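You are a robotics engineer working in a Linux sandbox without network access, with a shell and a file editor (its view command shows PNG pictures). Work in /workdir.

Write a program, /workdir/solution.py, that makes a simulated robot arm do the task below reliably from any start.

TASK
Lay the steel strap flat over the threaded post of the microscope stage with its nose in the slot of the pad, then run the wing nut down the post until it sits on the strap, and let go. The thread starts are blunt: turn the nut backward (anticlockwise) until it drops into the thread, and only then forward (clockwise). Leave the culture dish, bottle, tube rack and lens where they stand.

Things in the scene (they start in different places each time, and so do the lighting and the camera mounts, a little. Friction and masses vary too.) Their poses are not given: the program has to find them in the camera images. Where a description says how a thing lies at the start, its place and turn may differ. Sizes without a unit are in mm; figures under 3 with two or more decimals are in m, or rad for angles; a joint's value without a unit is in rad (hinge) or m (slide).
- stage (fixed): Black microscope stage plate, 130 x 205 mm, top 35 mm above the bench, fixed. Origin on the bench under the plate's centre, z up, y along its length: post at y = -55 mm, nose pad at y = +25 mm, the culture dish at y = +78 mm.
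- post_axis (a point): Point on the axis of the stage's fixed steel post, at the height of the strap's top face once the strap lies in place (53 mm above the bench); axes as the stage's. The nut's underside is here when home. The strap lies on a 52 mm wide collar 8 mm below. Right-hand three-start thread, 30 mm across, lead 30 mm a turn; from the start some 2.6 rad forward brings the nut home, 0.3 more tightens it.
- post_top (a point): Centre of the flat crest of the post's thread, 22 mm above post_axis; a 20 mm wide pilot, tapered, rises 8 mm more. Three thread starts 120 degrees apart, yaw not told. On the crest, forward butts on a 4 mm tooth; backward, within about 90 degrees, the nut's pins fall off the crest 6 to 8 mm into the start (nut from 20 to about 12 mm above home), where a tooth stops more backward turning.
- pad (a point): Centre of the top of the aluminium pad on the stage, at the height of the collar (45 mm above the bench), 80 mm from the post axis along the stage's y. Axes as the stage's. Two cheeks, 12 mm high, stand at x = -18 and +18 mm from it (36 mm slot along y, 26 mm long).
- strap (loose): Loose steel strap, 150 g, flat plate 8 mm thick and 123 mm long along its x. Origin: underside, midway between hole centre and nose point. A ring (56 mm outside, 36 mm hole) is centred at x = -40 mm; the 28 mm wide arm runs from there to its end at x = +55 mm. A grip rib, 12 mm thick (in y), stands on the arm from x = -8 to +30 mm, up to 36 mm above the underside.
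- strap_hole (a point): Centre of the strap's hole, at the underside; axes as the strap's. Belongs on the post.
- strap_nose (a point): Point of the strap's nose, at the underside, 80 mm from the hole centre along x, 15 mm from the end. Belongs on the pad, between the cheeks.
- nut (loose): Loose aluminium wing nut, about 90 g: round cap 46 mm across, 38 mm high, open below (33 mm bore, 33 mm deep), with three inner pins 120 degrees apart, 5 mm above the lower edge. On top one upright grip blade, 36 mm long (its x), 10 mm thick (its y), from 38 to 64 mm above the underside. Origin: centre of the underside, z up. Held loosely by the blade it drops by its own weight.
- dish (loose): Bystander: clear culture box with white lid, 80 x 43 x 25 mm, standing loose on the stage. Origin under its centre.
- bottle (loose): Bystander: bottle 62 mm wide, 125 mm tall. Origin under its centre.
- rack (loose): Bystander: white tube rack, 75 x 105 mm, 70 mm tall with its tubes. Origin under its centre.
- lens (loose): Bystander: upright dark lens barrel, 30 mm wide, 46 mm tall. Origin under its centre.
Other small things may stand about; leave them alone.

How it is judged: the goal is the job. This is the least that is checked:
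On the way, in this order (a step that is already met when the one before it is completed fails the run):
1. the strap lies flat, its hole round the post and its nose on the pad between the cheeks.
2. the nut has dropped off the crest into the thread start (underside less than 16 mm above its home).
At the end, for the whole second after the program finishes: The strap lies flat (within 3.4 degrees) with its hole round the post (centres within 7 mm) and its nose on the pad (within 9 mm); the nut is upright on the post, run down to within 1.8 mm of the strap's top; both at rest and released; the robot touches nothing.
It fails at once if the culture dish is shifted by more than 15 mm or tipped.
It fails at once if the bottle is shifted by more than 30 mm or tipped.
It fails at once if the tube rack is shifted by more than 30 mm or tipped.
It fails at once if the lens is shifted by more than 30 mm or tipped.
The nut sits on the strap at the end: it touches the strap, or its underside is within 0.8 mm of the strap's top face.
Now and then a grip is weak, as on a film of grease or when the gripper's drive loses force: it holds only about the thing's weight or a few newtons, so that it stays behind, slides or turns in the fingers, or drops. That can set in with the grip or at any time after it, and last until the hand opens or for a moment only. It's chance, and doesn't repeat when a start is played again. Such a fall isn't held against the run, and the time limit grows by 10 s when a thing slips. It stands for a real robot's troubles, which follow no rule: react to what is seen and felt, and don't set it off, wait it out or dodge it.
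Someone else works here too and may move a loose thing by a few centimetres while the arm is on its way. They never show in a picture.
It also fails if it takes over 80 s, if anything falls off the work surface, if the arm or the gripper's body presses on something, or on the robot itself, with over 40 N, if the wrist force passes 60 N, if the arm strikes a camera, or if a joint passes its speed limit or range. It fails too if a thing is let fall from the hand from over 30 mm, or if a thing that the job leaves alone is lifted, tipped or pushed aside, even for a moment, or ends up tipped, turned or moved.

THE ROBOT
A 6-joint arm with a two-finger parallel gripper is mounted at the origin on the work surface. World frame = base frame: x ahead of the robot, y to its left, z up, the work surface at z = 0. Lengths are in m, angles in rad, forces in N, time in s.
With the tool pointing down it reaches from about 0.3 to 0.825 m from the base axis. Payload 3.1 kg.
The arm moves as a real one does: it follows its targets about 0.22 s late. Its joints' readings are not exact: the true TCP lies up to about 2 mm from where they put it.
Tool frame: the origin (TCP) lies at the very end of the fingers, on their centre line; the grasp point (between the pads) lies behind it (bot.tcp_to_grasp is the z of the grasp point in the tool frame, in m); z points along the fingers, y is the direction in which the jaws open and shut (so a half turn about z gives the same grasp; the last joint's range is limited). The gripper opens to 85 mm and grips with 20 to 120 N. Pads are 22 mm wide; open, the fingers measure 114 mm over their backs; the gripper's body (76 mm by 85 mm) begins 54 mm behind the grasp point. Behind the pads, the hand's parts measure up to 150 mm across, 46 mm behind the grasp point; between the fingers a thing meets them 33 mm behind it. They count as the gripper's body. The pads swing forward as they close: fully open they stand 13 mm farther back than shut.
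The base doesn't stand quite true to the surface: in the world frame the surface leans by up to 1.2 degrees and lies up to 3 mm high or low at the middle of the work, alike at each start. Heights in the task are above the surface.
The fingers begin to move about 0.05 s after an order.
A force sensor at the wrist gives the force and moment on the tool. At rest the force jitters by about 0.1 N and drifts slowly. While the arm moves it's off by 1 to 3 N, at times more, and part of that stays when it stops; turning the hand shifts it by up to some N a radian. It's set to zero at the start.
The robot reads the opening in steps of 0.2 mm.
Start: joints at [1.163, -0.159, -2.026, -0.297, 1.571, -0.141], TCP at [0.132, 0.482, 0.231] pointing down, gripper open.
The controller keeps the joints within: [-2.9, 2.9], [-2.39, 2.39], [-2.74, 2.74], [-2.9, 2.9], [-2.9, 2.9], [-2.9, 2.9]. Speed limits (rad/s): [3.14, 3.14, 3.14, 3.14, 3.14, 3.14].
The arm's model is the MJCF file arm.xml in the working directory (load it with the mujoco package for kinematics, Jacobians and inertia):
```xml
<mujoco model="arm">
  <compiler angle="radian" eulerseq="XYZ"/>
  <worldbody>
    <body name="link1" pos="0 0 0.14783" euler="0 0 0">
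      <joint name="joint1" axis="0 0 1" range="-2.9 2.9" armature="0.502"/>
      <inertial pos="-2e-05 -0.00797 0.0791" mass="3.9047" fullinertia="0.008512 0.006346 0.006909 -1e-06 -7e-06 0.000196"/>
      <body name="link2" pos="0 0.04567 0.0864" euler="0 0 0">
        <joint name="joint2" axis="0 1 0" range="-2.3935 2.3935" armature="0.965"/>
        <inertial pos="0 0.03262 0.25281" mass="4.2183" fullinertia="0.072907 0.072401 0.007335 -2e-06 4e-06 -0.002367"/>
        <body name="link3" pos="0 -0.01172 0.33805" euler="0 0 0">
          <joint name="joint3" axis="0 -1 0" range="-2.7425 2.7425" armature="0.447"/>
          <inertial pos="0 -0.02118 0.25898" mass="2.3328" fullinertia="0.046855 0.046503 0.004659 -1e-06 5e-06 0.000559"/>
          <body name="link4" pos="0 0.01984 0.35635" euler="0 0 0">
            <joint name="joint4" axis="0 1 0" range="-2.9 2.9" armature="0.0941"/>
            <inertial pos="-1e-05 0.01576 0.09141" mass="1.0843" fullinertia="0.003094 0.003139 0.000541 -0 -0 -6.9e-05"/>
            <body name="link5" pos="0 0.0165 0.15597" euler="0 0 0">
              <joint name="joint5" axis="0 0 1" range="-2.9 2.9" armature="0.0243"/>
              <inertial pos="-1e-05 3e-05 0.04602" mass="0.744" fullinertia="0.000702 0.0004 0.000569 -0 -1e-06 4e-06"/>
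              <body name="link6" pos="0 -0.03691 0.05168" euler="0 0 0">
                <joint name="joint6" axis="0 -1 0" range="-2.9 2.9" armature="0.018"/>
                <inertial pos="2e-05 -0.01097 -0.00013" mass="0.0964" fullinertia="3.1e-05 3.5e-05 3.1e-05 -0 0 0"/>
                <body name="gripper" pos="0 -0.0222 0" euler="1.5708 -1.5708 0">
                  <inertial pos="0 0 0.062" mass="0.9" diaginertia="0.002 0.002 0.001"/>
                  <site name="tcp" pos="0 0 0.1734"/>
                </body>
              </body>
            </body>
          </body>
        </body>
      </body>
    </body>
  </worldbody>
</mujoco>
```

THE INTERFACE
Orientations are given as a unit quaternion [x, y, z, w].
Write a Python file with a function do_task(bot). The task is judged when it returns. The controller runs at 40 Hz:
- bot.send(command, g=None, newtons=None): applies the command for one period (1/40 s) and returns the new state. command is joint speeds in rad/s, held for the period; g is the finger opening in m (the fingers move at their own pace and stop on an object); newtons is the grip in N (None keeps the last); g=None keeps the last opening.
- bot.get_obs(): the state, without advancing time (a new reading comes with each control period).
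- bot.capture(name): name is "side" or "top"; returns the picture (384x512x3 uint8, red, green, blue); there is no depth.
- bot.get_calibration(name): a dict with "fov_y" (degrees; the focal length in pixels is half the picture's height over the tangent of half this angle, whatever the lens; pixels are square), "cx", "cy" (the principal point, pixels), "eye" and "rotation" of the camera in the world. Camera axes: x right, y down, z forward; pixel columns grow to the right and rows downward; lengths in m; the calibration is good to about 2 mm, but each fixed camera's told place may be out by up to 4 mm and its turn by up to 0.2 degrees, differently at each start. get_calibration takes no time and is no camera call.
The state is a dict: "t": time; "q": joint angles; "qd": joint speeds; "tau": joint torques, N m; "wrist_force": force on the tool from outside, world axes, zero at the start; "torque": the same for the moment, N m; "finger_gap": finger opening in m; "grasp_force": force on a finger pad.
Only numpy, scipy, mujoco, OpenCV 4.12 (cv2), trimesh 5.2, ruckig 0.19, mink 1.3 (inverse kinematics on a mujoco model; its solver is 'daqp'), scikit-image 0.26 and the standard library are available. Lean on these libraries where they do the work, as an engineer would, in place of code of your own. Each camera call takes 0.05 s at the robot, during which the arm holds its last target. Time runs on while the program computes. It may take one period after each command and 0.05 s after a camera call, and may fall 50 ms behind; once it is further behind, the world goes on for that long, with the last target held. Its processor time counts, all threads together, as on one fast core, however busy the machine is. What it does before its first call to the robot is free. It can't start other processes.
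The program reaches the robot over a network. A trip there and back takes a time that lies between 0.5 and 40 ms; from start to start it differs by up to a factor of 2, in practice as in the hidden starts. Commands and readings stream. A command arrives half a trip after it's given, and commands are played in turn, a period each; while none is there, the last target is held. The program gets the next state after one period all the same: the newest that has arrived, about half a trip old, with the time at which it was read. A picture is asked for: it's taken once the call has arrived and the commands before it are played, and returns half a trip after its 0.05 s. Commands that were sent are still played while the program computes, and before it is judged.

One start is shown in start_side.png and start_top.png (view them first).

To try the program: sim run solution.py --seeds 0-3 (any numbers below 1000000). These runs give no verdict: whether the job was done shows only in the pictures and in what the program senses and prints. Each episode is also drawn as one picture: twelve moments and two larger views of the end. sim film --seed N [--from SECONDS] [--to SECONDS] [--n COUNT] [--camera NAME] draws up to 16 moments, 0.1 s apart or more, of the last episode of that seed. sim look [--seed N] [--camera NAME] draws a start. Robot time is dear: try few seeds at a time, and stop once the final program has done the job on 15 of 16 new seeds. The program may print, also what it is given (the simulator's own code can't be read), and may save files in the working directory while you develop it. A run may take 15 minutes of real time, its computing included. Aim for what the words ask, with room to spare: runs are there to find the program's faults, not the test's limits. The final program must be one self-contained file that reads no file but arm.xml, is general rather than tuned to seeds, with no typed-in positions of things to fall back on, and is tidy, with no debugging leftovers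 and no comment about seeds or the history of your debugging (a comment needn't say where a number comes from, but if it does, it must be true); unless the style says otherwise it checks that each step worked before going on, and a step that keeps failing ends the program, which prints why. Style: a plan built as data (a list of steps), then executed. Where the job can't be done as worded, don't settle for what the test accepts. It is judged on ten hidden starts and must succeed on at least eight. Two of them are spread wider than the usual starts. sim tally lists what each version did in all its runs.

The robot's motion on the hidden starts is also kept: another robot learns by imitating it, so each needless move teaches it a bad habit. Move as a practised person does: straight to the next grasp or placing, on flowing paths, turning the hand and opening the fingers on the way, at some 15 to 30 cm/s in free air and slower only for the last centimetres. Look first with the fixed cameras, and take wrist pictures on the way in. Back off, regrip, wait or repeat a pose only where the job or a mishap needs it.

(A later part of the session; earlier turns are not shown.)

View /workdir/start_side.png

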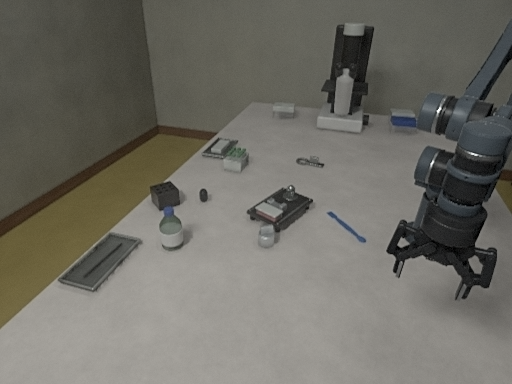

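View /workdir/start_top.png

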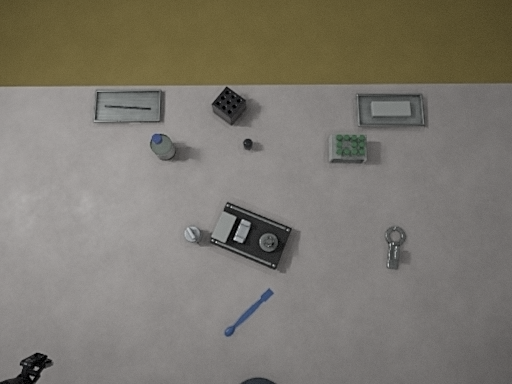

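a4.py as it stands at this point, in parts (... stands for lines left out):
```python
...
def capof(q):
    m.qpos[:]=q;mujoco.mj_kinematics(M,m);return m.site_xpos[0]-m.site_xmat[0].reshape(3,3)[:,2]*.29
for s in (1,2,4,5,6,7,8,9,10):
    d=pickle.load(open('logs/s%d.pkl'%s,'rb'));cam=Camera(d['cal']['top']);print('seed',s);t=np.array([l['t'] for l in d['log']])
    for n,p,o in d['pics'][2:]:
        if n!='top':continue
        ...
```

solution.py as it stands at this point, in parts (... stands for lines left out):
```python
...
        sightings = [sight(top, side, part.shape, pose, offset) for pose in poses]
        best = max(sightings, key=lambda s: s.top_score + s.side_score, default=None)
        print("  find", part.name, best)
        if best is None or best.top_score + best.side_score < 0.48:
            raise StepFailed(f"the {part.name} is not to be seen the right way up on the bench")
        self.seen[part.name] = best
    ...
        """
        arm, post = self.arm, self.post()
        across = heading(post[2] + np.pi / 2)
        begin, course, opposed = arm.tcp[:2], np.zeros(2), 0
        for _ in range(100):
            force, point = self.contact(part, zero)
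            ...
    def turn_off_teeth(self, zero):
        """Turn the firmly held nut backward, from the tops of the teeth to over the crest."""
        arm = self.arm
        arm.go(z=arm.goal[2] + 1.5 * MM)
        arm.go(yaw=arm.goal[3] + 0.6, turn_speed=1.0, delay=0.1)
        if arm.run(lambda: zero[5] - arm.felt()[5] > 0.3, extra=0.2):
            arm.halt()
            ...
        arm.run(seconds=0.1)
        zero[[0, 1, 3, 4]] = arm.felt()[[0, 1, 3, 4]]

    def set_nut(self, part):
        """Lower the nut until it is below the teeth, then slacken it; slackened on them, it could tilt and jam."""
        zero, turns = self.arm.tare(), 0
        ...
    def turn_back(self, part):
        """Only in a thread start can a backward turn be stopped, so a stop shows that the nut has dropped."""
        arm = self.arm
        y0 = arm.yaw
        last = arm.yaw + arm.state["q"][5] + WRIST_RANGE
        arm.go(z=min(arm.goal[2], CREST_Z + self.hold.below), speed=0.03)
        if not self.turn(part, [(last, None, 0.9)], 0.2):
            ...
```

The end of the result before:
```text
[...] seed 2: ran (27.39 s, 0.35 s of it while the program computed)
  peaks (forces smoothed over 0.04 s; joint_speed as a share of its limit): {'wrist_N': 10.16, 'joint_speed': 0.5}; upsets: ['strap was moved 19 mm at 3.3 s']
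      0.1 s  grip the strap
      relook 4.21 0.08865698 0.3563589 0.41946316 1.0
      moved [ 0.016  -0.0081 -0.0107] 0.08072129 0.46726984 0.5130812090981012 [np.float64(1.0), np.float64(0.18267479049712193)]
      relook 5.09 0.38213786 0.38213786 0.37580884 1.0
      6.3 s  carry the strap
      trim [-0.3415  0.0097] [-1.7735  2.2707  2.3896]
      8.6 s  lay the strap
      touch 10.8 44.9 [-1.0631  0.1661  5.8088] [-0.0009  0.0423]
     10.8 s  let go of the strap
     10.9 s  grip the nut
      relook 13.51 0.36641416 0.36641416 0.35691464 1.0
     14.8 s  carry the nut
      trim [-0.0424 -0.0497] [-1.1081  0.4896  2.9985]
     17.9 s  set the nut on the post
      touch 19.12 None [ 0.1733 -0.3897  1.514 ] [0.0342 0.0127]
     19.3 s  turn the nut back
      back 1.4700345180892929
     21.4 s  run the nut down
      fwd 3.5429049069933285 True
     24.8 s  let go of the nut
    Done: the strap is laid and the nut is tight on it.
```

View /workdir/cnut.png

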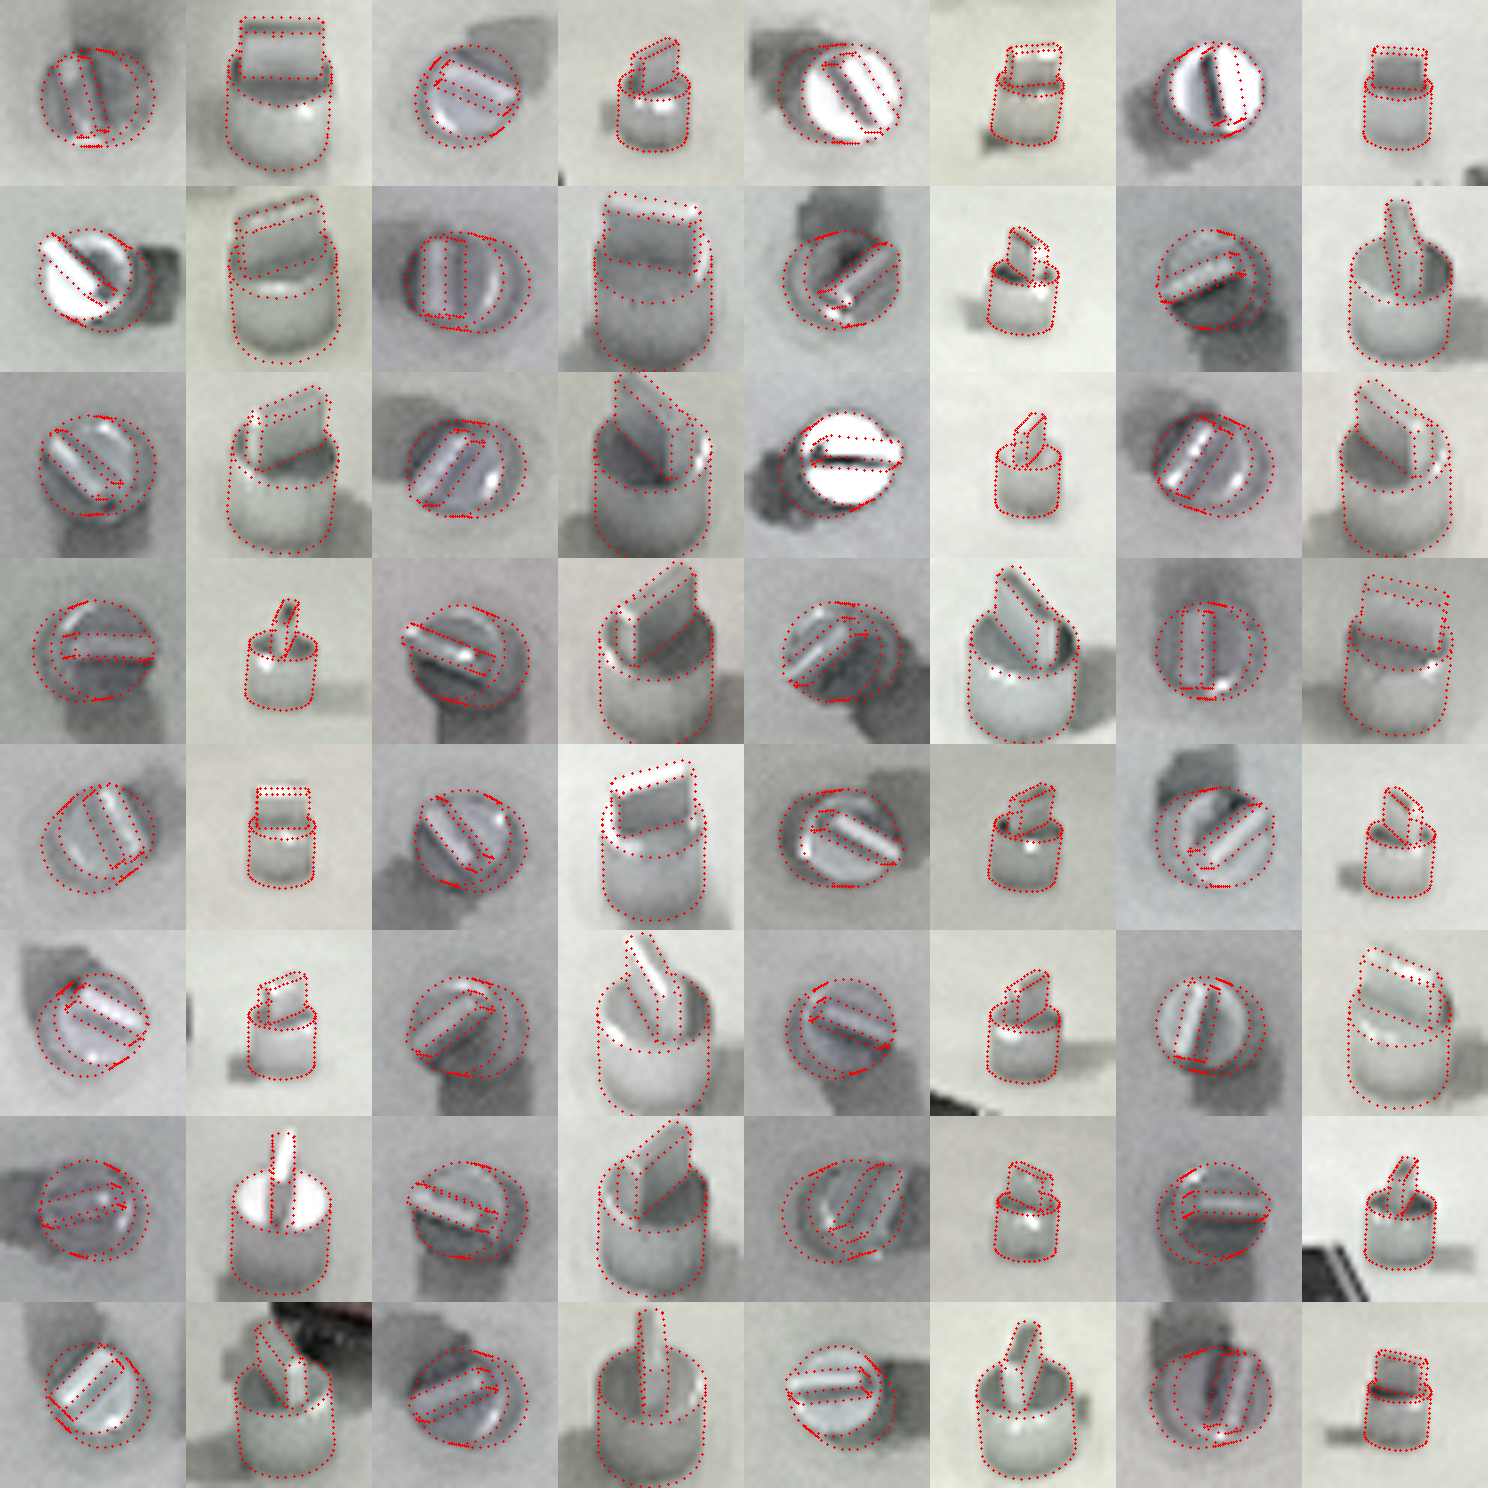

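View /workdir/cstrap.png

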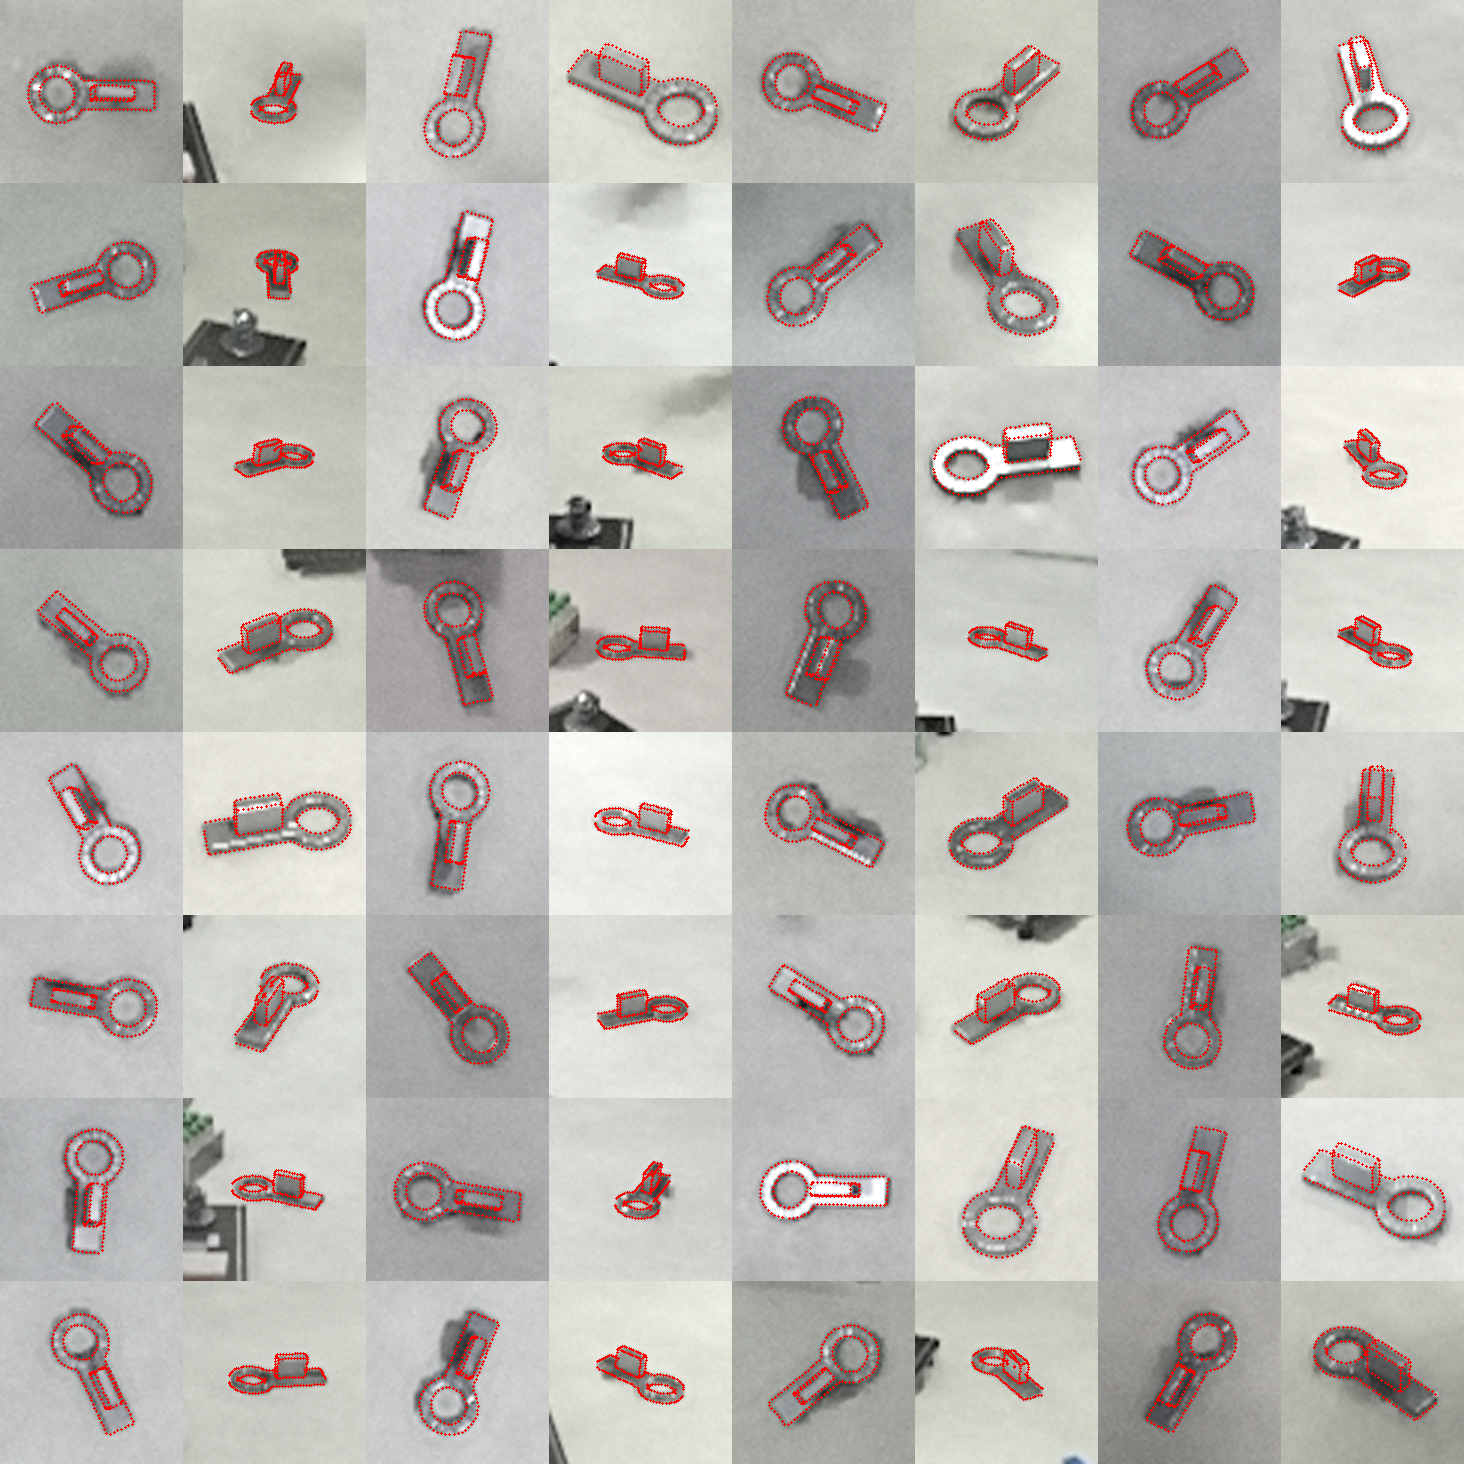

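```bash
cd /workdir; python - <<'E'
import re
s=open('solution.py').read()
def rep(a,b,n=1):
    global s
    assert s.count(a)==n,(a,s.count(a)); s=s.replace(a,b)
def cut(a,b,new):
    global s
    i=s.index(a);j=s.index(b,i);s=s[:i]+new+s[j:]
cut("        arm.go(z=arm.goal[2] + 1.5 * MM)\n        arm.go(yaw=arm.goal[3] + 0.6","    def set_nut(",'''        arm.go(yaw=arm.goal[3] + 0.6, turn_speed=1.0)
        if arm.run(lambda: zero[5] - arm.felt()[5] > 0.3 or arm.felt()[2] - zero[2] > 20, extra=0.2):
            arm.halt()
            arm.base[3] = arm.yaw - 0.05
        arm.run(seconds=0.1)
        if arm.felt()[2] - zero[2] < 1.5:
            zero[:] = arm.felt()

''')
rep("side_score < 0.48","side_score < 0.44")
open('debug_solution.py','w').write(s)
s=re.sub(r''' *print\((["'])  .*\n''','',s)
rep("        y0 = arm.yaw\n","")
rep("begin, course, opposed = arm.tcp[:2], np.zeros(2), 0","course, opposed = np.zeros(2), 0")
open('solution.py','w').write(s)
E
cat > a6.py <<'E'
from solution import *
import pickle
np.set_printoptions(precision=1,suppress=True,linewidth=200)
class Bot:
    def __init__(s,d):s.d=d;s.o=d['pics'][0][2];s.q={}
    def get_obs(s):return s.o
    def get_calibration(s,n):return s.d['cal'][n]
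    def capture(s,n):_,p,s.o=s.q[n];return p
for sd in (1,2,3,4,5,6,7,8,9,10,11,12,14,15):
    d=pickle.load(open('logs/s%d.pkl'%sd,'rb'));P=d['pics'];b=Bot(d);b.q=dict(top=P[0],side=P[1]);j=Job(b);j.survey(None);k=j.seen['nut']
    i=[i for i,p in enumerate(P[:-2]) if p[0]=='side'][-1];b.q=dict(side=P[i],top=P[i+1]);out=[]
    for off in((0,0),(0,16),(0,-16),(16,0),(25,25),(-10,-35)):
        j.seen['nut']=k._replace(pose=k.pose+np.r_[np.array(off)*MM,0])
        try:m=j.has_moved(NUT_PART);out.append('%d %s'%(m,(j.seen['nut'].pose-k.pose)*[1e3,1e3,57]))
        except StepFailed:out.append('LOST')
    print(sd,*out,sep=' | ')
E
python a6.py; sed -n '/^class Eyes/,$p' solution.py
```

```text
1 | 0 [0. 0. 0.] | 1 [-0.5  2.   2.3] | 1 [-0.5  2.   2.3] | 1 [-0.5  2.   2.3] | 1 [-0.5  2.   1.2] | 1 [-0.5  2.   1.2]
2 | 0 [0. 0. 0.] | 1 [ 0.5 -1.  -5.7] | 1 [ 0.5 -1.  -5.7] | 1 [ 0.5 -1.  -5.7] | 1 [ 0.5 -1.  -5.7] | 1 [ 0.5 -1.  -5.5]
3 | 0 [0. 0. 0.] | 1 [ 0. -1. -7.] | 0 [  0. -16.   0.] | 1 [ 0. -1. -7.] | 1 [ 0.   0.5 -3.5] | 1 [ 0.   0.5 -2.4]
4 | 0 [0. 0. 0.] | LOST | 1 [ 1.5  0.5 -5.7] | LOST | LOST | 1 [ 1.  3. -7.]
5 | 0 [0. 0. 0.] | 1 [ 0.5 -0.5 -5.7] | 1 [ 0.   0.  -5.5] | 1 [ 0.   0.  -5.5] | 1 [ 0.5 -0.5 -5.7] | 1 [-1.5  9.5 -4.7]
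6 | 0 [0. 0. 0.] | 1 [ 0.  -0.5  7. ] | 1 [ 0.  -0.5  7. ] | 1 [ 0.5 -1.   8. ] | 1 [ 0.5 -1.   8. ] | 1 [ 0.5 -1.   8. ]
7 | 0 [0. 0. 0.] | 1 [-1.5  1.5  1.2] | 1 [-1.5  1.5  1.2] | 1 [-1.5  1.5  1.2] | 1 [ 57.5  85.  -16. ] | 1 [-1.  4.  8.]
8 | 0 [0. 0. 0.] | 1 [ 0. -1.  0.] | 1 [ 0. -1.  0.] | 1 [ 0. -1.  0.] | 1 [  0.5   0.  -17.4] | 1 [ -2.    4.5 -17.4]
9 | 0 [0. 0. 0.] | 1 [ 0.5  3.5 -2.3] | 1 [ 0.5  3.5 -2.3] | 1 [ 0.5  3.5 -2.3] | 1 [ 0.5  3.5 -2.3] | 1 [ 0.5  3.5 -2.3]
10 | 0 [0. 0. 0.] | 1 [  1.    7.  -11.4] | 1 [  1.    7.  -11.4] | 1 [  1.    7.  -11.4] | 1 [ 1.5  6.5 -2.3] | 1 [ 1.   6.5 -4.5]
11 | 0 [0. 0. 0.] | 1 [ -2.5   0.  -38. ] | 1 [-3.5  8.  -1. ] | 1 [ -2.5   0.  -38. ] | 1 [ -2.5  -0.5 -36.8] | 1 [-2.5  1.5 35.6]
12 | 0 [0. 0. 0.] | 1 [ 0.   0.  -3.5] | 1 [ 0.   0.  -3.5] | 1 [ 0.   0.  -3.5] | 1 [ 0.  -0.  -3.5] | 1 [ 0.  -0.  -3.5]
14 | 0 [0. 0. 0.] | 1 [0.  0.  4.7] | 1 [0.  0.  4.7] | 1 [0.  0.  4.7] | 1 [0.  0.  4.7] | 1 [0.  0.  4.7]
15 | 0 [0. 0. 0.] | 1 [ 0.   2.  11.4] | 1 [ 0.   2.  11.4] | 1 [ 0.   2.  11.4] | 1 [1.  1.  3.5] | 1 [ 0.   2.5 11.4]
class Eyes:
    """The two cameras, and the correction of the top one from sightings of the wrist."""

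    def __init__(self, bot, arm):
        self.bot, self.arm = bot, arm
        self.cameras = {name: Camera(bot.get_calibration(name)) for name in ("top", "side")}
        self.true_top = self.cameras["top"]
        self.marks = []

    def view(self, name, blank_arm=True):
        picture = self.bot.capture(name)
        self.arm.read(self.bot.get_obs())
        return View(self.cameras[name], picture, self.arm.capsules() if blank_arm else ())

    def true_up(self):
        """Find the wrist's round cap from above, and move the camera model to where the joints put it."""
        view, told = self.view("top", blank_arm=False), self.cameras["top"]
        cap = self.arm.tcp - self.arm.axes[:, 2] * CAP_BEHIND_TCP
        pose = np.r_[told.lift(self.true_top.project(cap), cap[2]), 0]
        pose, score = best_pose([view], WRIST_CAP, pose, np.zeros(1), square((5 if self.marks else 11) * MM, MM), cap[2])
        if score < 0.35:
            return
        self.marks.append(np.r_[cap, told.project(view.disc_centre(np.r_[pose[:2], cap[2]], CAP_RADIUS))])
        marks, spread = np.array(self.marks), 1.6e-3

        def misfit(change):
            return np.r_[(told.moved(change * spread).project(marks[:, :3]) - marks[:, 3:]).ravel() / 0.2, change]

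        self.true_top = told.moved(least_squares(misfit, np.zeros(6), method="lm").x * spread)

    def place(self, shape, pose):
        """A sighted pose, in the frame of the joints' readings."""
        xy = self.true_top.lift(self.cameras["top"].project(np.r_[pose[:2], shape.rim_z]), shape.rim_z)
        bearing = np.arctan2(xy[1], xy[0])
        return np.r_[xy + AIM_OFFSET[0] * heading(bearing) + AIM_OFFSET[1] * heading(bearing + np.pi / 2), pose[2]]


# ---------------------------------------------------------------- moving

class Stroke:
    """One smooth displacement of (x, y, z, yaw). Strokes add up, so overlapping ones round the corners."""

    def __init__(self, change, speed, turn_speed, delay, bow):
        lengths = np.array([np.linalg.norm(change[:3]), abs(change[3])]) + 1e-6
        push = 0.5 if np.hypot(*change[:2]) > abs(change[2]) else 0.9
        limits = InputParameter(1)
        limits.target_position = [1.0]
        limits.max_velocity = [min([speed, turn_speed] / lengths)]
        limits.max_acceleration = [min([push, 5.0] / lengths)]
        limits.max_jerk = [min([5 * push, 30.0] / lengths)]
        self.progress = Trajectory(1)
        Ruckig(1).calculate(limits, self.progress)
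        self.change, self.bow, self.time = change, np.r_[bow, 0, 0], -delay

    def left(self):
        return self.progress.duration - self.time

    def offset(self):
        s = self.progress.at_time(np.clip(self.time, 0, self.progress.duration))[0][0]
        return self.change * s + self.bow * 4 * s * (1 - s)


class Arm:
    """Drives the tool, pointing down, in (x, y, z, yaw). The last joint's angle is the first's less the yaw."""

    def __init__(self, bot):
        self.bot = bot
        self.model = mujoco.MjModel.from_xml_path("arm.xml")
        self.data = mujoco.MjData(self.model)
        self.target = mink.Configuration(self.model, START_JOINTS.copy())
        self.task = mink.FrameTask("tcp", "site", position_cost=1.0, orientation_cost=1.0)
        start = self.target.get_transform_frame_to_world("tcp", "site").translation()
        self.base = np.r_[start, START_JOINTS[0] - START_JOINTS[5]]
        self.strokes = []
        self.opening, self.grip = None, None
        self.wrenches = deque(maxlen=12)
        self.watch = None
        self.read(bot.get_obs())

    def read(self, state):
        self.state = state
        self.data.qpos[:] = state["q"]
        mujoco.mj_kinematics(self.model, self.data)
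        self.tcp, self.axes = self.data.site_xpos[0].copy(), self.data.site_xmat[0].reshape(3, 3).copy()
        rough = state["q"][0] - state["q"][5]
        self.yaw = rough + wrap(np.arctan2(self.axes[1, 0], self.axes[0, 0]) - rough)
        self.gap = state["finger_gap"]
        self.wrench = np.r_[state["wrist_force"], state["torque"]]

    def capsules(self):
        """A rough hull of the arm and hand."""
        shoulder, elbow, wrist = self.data.xpos[2:5]
        up, across = -self.axes[:, 2], self.axes[:, 1]
        hull = [(shoulder, elbow, 0.08), (elbow, wrist, 0.05), (wrist, self.tcp + 0.2325 * up, 0.04),
                (wrist, wrist - 0.08 * self.data.xmat[4].reshape(3, 3)[:, 1], 0.05),
                (self.tcp + 0.11 * up, self.tcp + 0.26 * up, 0.042)]
        for side in (across, -across):
            tip = self.tcp + side * (self.gap / 2 + 0.007) + 0.012 * up
            knuckle = self.tcp + side * 0.058 + 0.085 * up
            hull += [(tip, tip + 0.035 * up, 0.014), (tip + 0.04 * up, knuckle, 0.018),
                     (knuckle, self.tcp + 0.09 * up, 0.02)]
        return hull

    def wrist_angle(self, xy, yaw):
        """About where the last joint stands with the tool at this place and yaw."""
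        return np.arctan2(xy[1], xy[0]) - np.arcsin(0.0703 / np.hypot(*xy)) - yaw

    @property
    def goal(self):
        return self.base + sum(stroke.change for stroke in self.strokes)

    @property
    def aim(self):
        return self.base + sum(stroke.offset() for stroke in self.strokes)

    def go(self, xy=None, z=None, yaw=None, speed=0.28, turn_speed=1.9, delay=0.0, bow=(0, 0)):
        """Add a stroke that takes the goal to the given values."""
        goal = self.goal
        for part, value in ((slice(2), xy), (2, z), (3, yaw)):
            if value is not None:
                goal[part] = value
        self.strokes.append(Stroke(goal - self.goal, speed, turn_speed, delay, bow))
        return self.strokes[-1]

    def chain(self, moves, overlap=0.12):
        """Add strokes that flow on, one into the next, from those under way."""
        delay = max([stroke.left() - overlap for stroke in self.strokes if stroke.change[2]] + [0.0])
        for move in moves:
            delay = max(0.0, self.go(delay=delay, **move).left() - overlap)

    def halt(self):
        self.base, self.strokes = self.aim, []

    def tick(self):
        for stroke in self.strokes:
            stroke.time += PERIOD
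        self.base = self.base + sum(stroke.change for stroke in self.strokes if stroke.left() <= 0)
        self.strokes = [stroke for stroke in self.strokes if stroke.left() > 0]
        aim, before = self.aim, self.target.q
        down = mink.SO3.from_rpy_radians(np.pi, 0, aim[3])
        self.task.set_target(mink.SE3.from_rotation_and_translation(down, aim[:3]))
        speeds = mink.solve_ik(self.target, [self.task], PERIOD, "daqp", damping=1e-8, limits=[])
        speeds /= max(1, abs(speeds).max() / 2.5)
        self.target.update(np.clip(before + speeds * PERIOD, *(self.model.jnt_range.T * 0.99)))
        self.read(self.bot.send((self.target.q - before) / PERIOD, self.opening, self.grip))
        self.wrenches.append(self.wrench)
        if self.watch:
            self.watch()

    def run(self, until=None, seconds=None, extra=0.0):
        """Play on until the condition holds (True), or else for the seconds given or to the end of the strokes."""
        if seconds is None:
            seconds = max((stroke.left() for stroke in self.strokes), default=0) + extra
        for _ in range(int(np.ceil(seconds / PERIOD))):
            if until and until():
                return True
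            self.tick()
        return bool(until and until())

    def felt(self):
        """The wrench, rid of the single spikes that the gears' play causes."""
        return np.median(list(self.wrenches)[-3:], 0)

    def tare(self):
        return np.median(self.wrenches, 0)


# ---------------------------------------------------------------- the job

# along: from the rim's centre to the grasp; tips: height of the fingertips above the underside;
# reach: how far it sticks out from the hand.
Part = namedtuple("Part", "name shape along tips thickness reach newtons")
STRAP_PART = Part("strap", STRAP, 42 * MM, 13 * MM, 12 * MM, 70 * MM, 50)
NUT_PART = Part("nut", NUT, 0.0, 43 * MM, 10 * MM, 35 * MM, 40)

# Where a part was gripped: the hand's xy and yaw, and the fingertips' height over the part's underside.
Hold = namedtuple("Hold", "xy yaw below")


class Job:
    """The steps of the plan and their remedies."""

    def __init__(self, bot):
        self.arm = Arm(bot)
        self.eyes = Eyes(bot, self.arm)
        self.stage, self.bottles, self.seen, self.first_view = None, [], {}, None
        self.hold, self.slipped = None, False
        self.free_wrench, self.thread_start = None, None

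    # Looking

    def post(self):
        return self.eyes.place(STAGE, self.stage)

    def survey(self, _):
        top, side = self.eyes.view("top"), self.eyes.view("side")
        self.stage, score = refine([top], STAGE, suspects(top, STAGE, lambda xy: True, 4)[0])
        if score < 0.4:
            raise StepFailed("the stage is not to be seen")
        self.bottles, self.first_view = top.blue_caps(), top
        for part in (STRAP_PART, NUT_PART):
            self.find(part, top, side)

    def find(self, part, top, side, allowed=lambda xy: True):
        """Search the bench, at the places allowed, for the part lying the right way up."""
        strap = self.seen["strap"] if part is NUT_PART else None

        def free(xy):
            return (allowed(xy) and not covers(self.stage, xy, -58, 168, 75)
                    and not (strap and covers(strap.pose, xy, -35, 100, 30))
                    and all(np.linalg.norm(xy - bottle) > 45 * MM for bottle in self.bottles))

        offset = strap.side_offset / 2 if strap else np.array([0, 5 * MM])
        poses = suspects(top, part.shape, free, 30 if strap else 8)[:5 if strap else 2]
        sightings = [sight(top, side, part.shape, pose, offset) for pose in poses]
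        best = max(sightings, key=lambda s: s.top_score + s.side_score, default=None)
        if best is None or best.top_score + best.side_score < 0.44:
            raise StepFailed(f"the {part.name} is not to be seen the right way up on the bench")
        self.seen[part.name] = best

    def has_moved(self, part):
        """Look again from the side; if the part is not where it was, find it nearby."""
        known, shape = self.seen[part.name], part.shape
        same, near, wide = np.zeros(1), square(4 * MM, 2 * MM), square(60 * MM, 4 * MM)
        side = self.eyes.view("side").shifted(known.side_offset)
        here, anywhere = (best_pose([side], shape, known.pose, same, shifts)[1] for shifts in (near, wide))
        if here >= max(0.7 * known.side_score * side.visible(shape, known.pose), 0.93 * anywhere):
            return False
        top = self.eyes.view("top")
        views = [side, top]

        def expected(pose):
            return known.side_score * side.visible(shape, pose) + known.top_score * top.visible(shape, pose)

        _, here = best_pose(views, shape, known.pose, same, near)
        pose, _ = best_pose(views, shape, known.pose, np.arange(-2, 3) * shape.yaws[1] * 1.5, wide)
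        pose, score = refine(views, shape, pose)
        if here >= 0.85 * expected(known.pose):
            return False
        if score < 0.62 * expected(pose):
            raise StepFailed(f"the {part.name} is no longer there")
        if score < 1.1 * here:
            return False
        self.seen[part.name] = known._replace(pose=pose, side_score=refine([side], shape, pose)[1])
        return True

    def look_for(self, part):
        """Move the arm out of the top camera's way and search wherever the scene has changed."""
        arm = self.arm
        arm.opening, self.hold = part.thickness + 28 * MM, None
        bearing = np.arctan2(arm.tcp[1], arm.tcp[0])
        aside = np.clip(bearing + np.copysign(0.55, bearing), -1.4, 1.4)
        self.travel(0.42 * heading(aside), arm.goal[3] + aside - bearing)
        arm.run()
        arm.run(seconds=0.3)
        top, side = self.eyes.view("top"), self.eyes.view("side")
        change = cv2.blur(sum(abs(now - then) for now, then in zip(top.layers[:2], self.first_view.layers[:2]))
                          * top.open, (21, 21))
        last = self.seen[part.name].pose[:2]

        def allowed(xy):
            u, v = np.clip(top.camera.project(np.r_[xy, part.shape.rim_z]), 0, [511, 383]).astype(int)
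            return np.linalg.norm(xy - last) < 30 * MM or change[v, u] > 2 * np.median(change)

        self.find(part, top, side, allowed)

    # Fetching

    def placed_pose(self, part):
        return self.eyes.place(part.shape, self.seen[part.name].pose)

    def yaw_at_post(self, part, twist):
        """The hand's yaw at the post, for a part held with its x at twist from the hand's."""
        post = self.post()
        straight = self.arm.wrist_angle(post[:2], 0)
        return straight - (THREAD_WRIST if part is NUT_PART else wrap(straight - post[2] - twist))

    def grasp_pose(self, part):
        """Where to grip, with the half turn that makes for the least turning now and on the way to the post."""
        arm, post, pose = self.arm, self.post(), self.placed_pose(part)
        xy = pose[:2] + part.along * heading(pose[2])
        now = arm.wrist_angle(arm.goal[:2], arm.goal[3])
< truncated lines 297-360 >
...:
                return
            xy, yaw = self.grasp_pose(part)
            arm.go(xy, yaw=arm.goal[3] + wrap(yaw - arm.goal[3], np.pi))
            arm.run()

    def pick(self, part):
        arm = self.arm
        set_back = self.hold is not None and self.holds(part)
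        arm.opening, self.hold = part.thickness + 28 * MM, None
        if set_back:
            arm.run(lambda: arm.gap > part.thickness + 8 * MM, seconds=0.5)
        else:
            self.approach(part)
        if not self.lower_hand([(part.tips, 0.08)], 6):
            raise StepFailed(f"the fingers landed on something at the {part.name}")
        self.squeeze(part, meanwhile=self.eyes.true_up)
        self.hold, self.slipped = Hold(arm.tcp[:2], arm.yaw, arm.tcp[2]), False
        if not self.firm(part):
            raise StepFailed(f"the grip on the {part.name} is weak")

    def rim_in_hand(self, part):
        """How far the held part's rim centre lies along the hand's x, and the part's twist (whole half turns)."""
        pose = self.placed_pose(part)
        twist = np.pi * round((self.hold.yaw - pose[2]) / np.pi)
        return (pose[:2] - self.hold.xy) @ heading(pose[2] + twist), twist

    def over_post(self, part):
        """The hand's xy and yaw that put the held part's hole on the post."""
        ahead, twist = self.rim_in_hand(part)
        yaw = self.yaw_at_post(part, twist)
        return self.post()[:2] - ahead * heading(yaw), yaw

    def carry(self, part):
        arm = self.arm

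        def mind_the_grip():
            if arm.gap < part.thickness - 4 * MM:
                raise StepFailed(f"the {part.name} slipped out of the fingers")
            if not self.firm(part):
                self.slipped = True
                if np.linalg.norm(arm.aim[:2] - self.hold.xy) < 10 * MM:
                    raise StepFailed(f"the grip on the {part.name} gave way")

        arm.watch = mind_the_grip
        self.travel(*self.over_post(part), load=part)
        if arm.goal[2] > CLEAR_Z + self.hold.below + MM:
            arm.go(z=CLEAR_Z + self.hold.below)
        arm.go(z=PILOT_Z + 5 * MM + self.hold.below, speed=0.025, delay=0.1)
        arm.run(seconds=0.6)
        self.eyes.true_up()
        arm.go(self.over_post(part)[0])
        arm.run(seconds=0.1)

    # Remedies; each may return the name of the step to go on from

    def retrieve(self, part):
        """Set a part that is still held back where it came from, or find one that is lost."""
        hand = self.arm.goal[:2]
        if self.hold is None:
            self.look_for(part)
        elif self.holds(part):
            self.set_back(part)
        elif np.linalg.norm(hand - self.over_post(part)[0]) < 15 * MM:
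            return self.take_up_on_post(part)
        elif np.linalg.norm(hand - self.hold.xy) > 20 * MM:
            self.look_for(part)

    def set_back(self, part):
        arm, hold = self.arm, self.hold
        if np.linalg.norm(arm.goal[:2] - hold.xy) > 20 * MM:
            self.travel(hold.xy, hold.yaw, load=part)
        else:
            arm.go(hold.xy, yaw=hold.yaw)
        arm.run(extra=0.3)
        self.lower_hand([(hold.below + 22 * MM, 0.12), (hold.below, 0.025)], 3)

    def take_up_on_post(self, part):
        """The part fell with the hand over the post: feel whether it has landed there."""
        arm = self.arm
        arm.opening = part.thickness + 28 * MM
        xy, yaw = self.over_post(part)
        arm.go(xy, yaw=yaw)
        arm.run(seconds=0.5)
        try:
            if part is STRAP_PART:
                self.square_up(part)
                return "let go of the strap"
            self.lower_hand([(CREST_Z + self.hold.below, 0.02)], 3)
            self.squeeze(part)
            self.slacken(part)
            return "turn the nut back"
        except StepFailed:
            return self.set_back(part) if self.holds(part) else self.look_for(part)

    # Setting on the post

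    def contact(self, part, zero):
        """The force on the held part, and where on its underside it acts, from the centre of its hole."""
        arm = self.arm
        load = np.mean(list(arm.wrenches)[-5:], 0) - zero
        to_sensor = np.r_[-self.rim_in_hand(part)[0] * heading(arm.yaw), SENSOR_BEHIND_TCP + self.hold.below]
        moment = load[3:] + np.cross(to_sensor, load[:3])
        return load[:3], np.array([-moment[1], moment[0]]) / max(load[2], 1.0)

    def feel_down(self, legs, zero):
        """Lower the held part through legs of (underside height, speed); the height at which it touches, if it does."""
        arm, below = self.arm, self.hold.below
        arm.chain([dict(z=z + below, speed=speed) for z, speed in legs if z + below < arm.goal[2]])

        def touching():
            load = arm.felt() - zero
            if np.linalg.norm(load[:3]) < 1.0:
                zero[:] += 0.1 * load
            return load[2] > 2.2 or np.hypot(*load[:2]) > 5

        if not arm.run(touching, extra=0.2):
            return None
        arm.halt()
        arm.base[2] = arm.tcp[2]
        height = arm.tcp[2] - below
        arm.run(seconds=3 * PERIOD)
        return height

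    def slide_off(self, part, zero):
        """Slide the part off what it rests on; False if it is pushed back instead, being centred already.

        A hole caught on the post must move towards the contact; the strap's nose, caught on a cheek, away from it.
        """
        arm, post = self.arm, self.post()
        across = heading(post[2] + np.pi / 2)
        course, opposed = np.zeros(2), 0
        for _ in range(100):
            force, point = self.contact(part, zero)
            if force[2] < 1.5 and np.hypot(*force[:2]) < 3:
                arm.base[:2] = arm.tcp[:2] + 0.8 * MM * unit(course)
                return True
            if sideways(force):
                way = unit(force[:2])
            elif part is STRAP_PART and point @ heading(post[2]) > 50 * MM:
                way = -np.sign(point @ across) * across
            else:
                way = unit(point)
            opposed = opposed + 1 if way @ unit(course) < -0.4 else 0
            if opposed > 4 or (part is NUT_PART and self.on_pins(force, point)):
                break
            course = 0.93 * course + way
            arm.base[:3] += np.r_[9 * way, 0.4 * np.clip(force[2] - 5, -3, 8)] * MM * PERIOD
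            arm.tick()
        arm.base[:2] = arm.tcp[:2] - 0.5 * MM * unit(course)
        return False

    def lay_strap(self, part):
        legs = [(CREST_Z - 4 * MM, 0.025), (COLLAR_Z + 5 * MM, 0.04), (COLLAR_Z - 8 * MM, 0.012)]
        zero = self.arm.tare()
        for _ in range(6):
            height = self.feel_down(legs, zero)
            if height is None:
                raise StepFailed("the strap met no collar")
            pushed_aside = sideways(self.contact(part, zero)[0])
            if height < COLLAR_Z + 4 * MM and not pushed_aside:
                return
            round_post = height < CREST_Z - 6 * MM
            if (round_post and self.slipped) or (not self.slide_off(part, zero) and round_post):
                return self.square_up(part)
        raise StepFailed("the strap does not go over the post")

    def square_up(self, part):
        """Let a strap that has shifted in the fingers settle round the post, then centre it by its rib."""
        arm = self.arm
        arm.watch, arm.opening = None, part.thickness + 16 * MM
        arm.run(seconds=0.4)
        flat = self.lower_hand([(COLLAR_Z + self.hold.below, 0.025)], 3)
        self.squeeze(part)
        if not flat:
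            raise StepFailed("the strap does not lie flat")

    def release_strap(self, part):
        arm = self.arm
        arm.watch, arm.opening = None, part.thickness + 28 * MM
        arm.tick()
        self.eyes.true_up()
        if not arm.run(lambda: arm.gap > part.thickness + 8 * MM, seconds=1.0):
            raise StepFailed("the fingers did not open")
        self.seen["strap"], self.hold = self.seen["strap"]._replace(pose=self.stage), None

    def on_pins(self, force, point):
        """Whether the nut bears on its pins, which lie inside its rim and reach the teeth later."""
        low = self.arm.tcp[2] - self.hold.below < CREST_Z + 2.3 * MM
        return force[2] > 4 and np.hypot(*point) < (15 * MM if low else 8 * MM if self.slipped else 0)

    def turn_off_teeth(self, zero):
        """Turn the firmly held nut backward, from the tops of the teeth to over the crest."""
        arm = self.arm
        arm.go(yaw=arm.goal[3] + 0.6, turn_speed=1.0)
        if arm.run(lambda: zero[5] - arm.felt()[5] > 0.3 or arm.felt()[2] - zero[2] > 20, extra=0.2):
            arm.halt()
            arm.base[3] = arm.yaw - 0.05
        arm.run(seconds=0.1)
        if arm.felt()[2] - zero[2] < 1.5:
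            zero[:] = arm.felt()

    def set_nut(self, part):
        """Lower the nut until it is below the teeth, then slacken it; slackened on them, it could tilt and jam."""
        zero, turns = self.arm.tare(), 0
        for _ in range(7):
            height = self.feel_down([(CREST_Z - 3 * MM, 0.02)], zero)
            if height is None or height < CREST_Z - 0.5 * MM:
                return self.slacken(part)
            if not self.slide_off(part, zero):
                if self.slipped or turns == 2:
                    return self.slacken(part)
                self.turn_off_teeth(zero)
                turns += 1
        raise StepFailed("the nut does not go over the post")

    # Turning

    def slacken(self, part):
        arm = self.arm
        arm.watch, arm.opening, arm.grip = None, part.thickness + SLACK, part.newtons
        arm.run(seconds=0.2)
        self.free_wrench = arm.felt()

    def turn(self, part, legs, torque):
        """Turn the loosely held nut through legs of (yaw, z, speed), giving way to side loads; True if it stops."""
        arm = self.arm
        way = np.sign(legs[-1][0] - arm.goal[3])
        delay = 0.0
        for yaw, z, speed in legs:
            delay = max(0.0, arm.go(z=z, yaw=yaw, turn_speed=speed, delay=delay).left() - 0.28)

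        def stopped():
            load = arm.felt() - self.free_wrench
            push = np.array([-load[4] / SENSOR_BEHIND_TCP, load[3] / SENSOR_BEHIND_TCP, load[2]])
            arm.base[:3] += (push - np.clip(push, -1.5, 1.5)) * 0.5 * MM * PERIOD
            if way < 0 and load[2] > 15:
                raise StepFailed("the nut does not sink as it turns", "turn the nut back")
            resisting = -way * load[5]
            return resisting > torque or (resisting > 0 and arm.gap > part.thickness + SLACK + 2 * MM)

        if not arm.run(stopped, extra=0.3):
            return False
        arm.halt()
        arm.base[3] = arm.yaw
        return True

    def turn_back(self, part):
        """Only in a thread start can a backward turn be stopped, so a stop shows that the nut has dropped."""
        arm = self.arm
        last = arm.yaw + arm.state["q"][5] + WRIST_RANGE
        arm.go(z=min(arm.goal[2], CREST_Z + self.hold.below), speed=0.03)
        if not self.turn(part, [(last, None, 0.9)], 0.2):
            raise StepFailed("the nut did not drop into a thread start")
        self.thread_start = arm.yaw

    def run_down(self, part):
        arm, z = self.arm, HOME_Z + self.hold.below
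        last = max(self.thread_start - 4.2, arm.yaw + arm.state["q"][5] - WRIST_RANGE)
        near_home = np.clip(self.thread_start - 2.8, last, arm.goal[3])
        stopped = self.turn(part, [(near_home, z, 1.6), (last, None, 0.7)], 0.3)
        turned = self.thread_start - arm.yaw
        if (stopped and turned < 3.0) or turned > 4.1:
            raise StepFailed(f"the nut did not come home after {turned:.1f} rad", "turn the nut back")
        if not stopped:
            raise StepFailed("the wrist ran out of travel before the nut was tight")

    def fresh_hold(self, part):
        """Take the blade anew, half a turn round if the wrist is near the end of its travel."""
        arm = self.arm
        wrist = arm.state["q"][5]
        arm.opening = 55 * MM
        arm.go(z=max(arm.goal[2], arm.tcp[2]) + 3 * MM * (arm.felt()[2] - self.free_wrench[2] > 5))
        arm.run(seconds=0.4)
        if abs(wrist) > WRIST_RANGE - 0.5:
            half_turn = np.copysign(np.pi, wrist)
            arm.go(yaw=arm.goal[3] + half_turn)
            arm.run(extra=0.2)
            if self.thread_start is not None:
                self.thread_start += half_turn
        try:
            self.squeeze(part)
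        except StepFailed:
            self.look_for(part)
            return "grip the nut"
        self.slacken(part)

    def release_nut(self, part):
        arm = self.arm
        arm.opening = part.thickness + 25 * MM
        if not arm.run(lambda: arm.gap > part.thickness + 10 * MM, seconds=1.0):
            raise StepFailed("the fingers did not open")
        arm.go(z=arm.goal[2] + 60 * MM, speed=0.2)
        arm.run(extra=0.2)


# If a step's check fails, its remedy is applied and the plan goes on from the step named in resume.
Step = namedtuple("Step", "name action part remedy resume")
PLAN = [
    Step("survey the bench", Job.survey, None, None, "survey the bench"),
    Step("grip the strap", Job.pick, STRAP_PART, Job.retrieve, "grip the strap"),
    Step("carry the strap", Job.carry, STRAP_PART, Job.retrieve, "grip the strap"),
    Step("lay the strap", Job.lay_strap, STRAP_PART, Job.retrieve, "grip the strap"),
    Step("let go of the strap", Job.release_strap, STRAP_PART, None, "let go of the strap"),
    Step("grip the nut", Job.pick, NUT_PART, Job.retrieve, "grip the nut"),
    Step("carry the nut", Job.carry, NUT_PART, Job.retrieve, "grip the nut"),
    Step("set the nut on the post", Job.set_nut, NUT_PART, Job.retrieve, "grip the nut"),
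    Step("turn the nut back", Job.turn_back, NUT_PART, Job.fresh_hold, "turn the nut back"),
    Step("run the nut down", Job.run_down, NUT_PART, Job.fresh_hold, "run the nut down"),
    Step("let go of the nut", Job.release_nut, NUT_PART, None, "let go of the nut"),
]
TRIES = 4


def do_task(bot):
    job, failures, index = Job(bot), Counter(), 0
    names = [step.name for step in PLAN]
    while index < len(PLAN):
        step = PLAN[index]
        print(f"{job.arm.state['t']:5.1f} s  {step.name}")
        try:
            step.action(job, step.part)
            index += 1
        except StepFailed as failure:
            print(f"'{step.name}' failed: {failure}")
            job.arm.watch = None
            job.arm.halt()
            failures[step.name] += 1
            try:
                if failures[step.name] == TRIES:
                    raise StepFailed(f"'{step.name}' failed {TRIES} times")
                resume = step.remedy and step.remedy(job, step.part)
            except StepFailed as reason:
                print(f"Stopping, the job is not done: {reason}")
                return
            index = names.index(resume or failure.resume or step.resume)
    print("Done: the strap is laid and the nut is tight on it.")
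```

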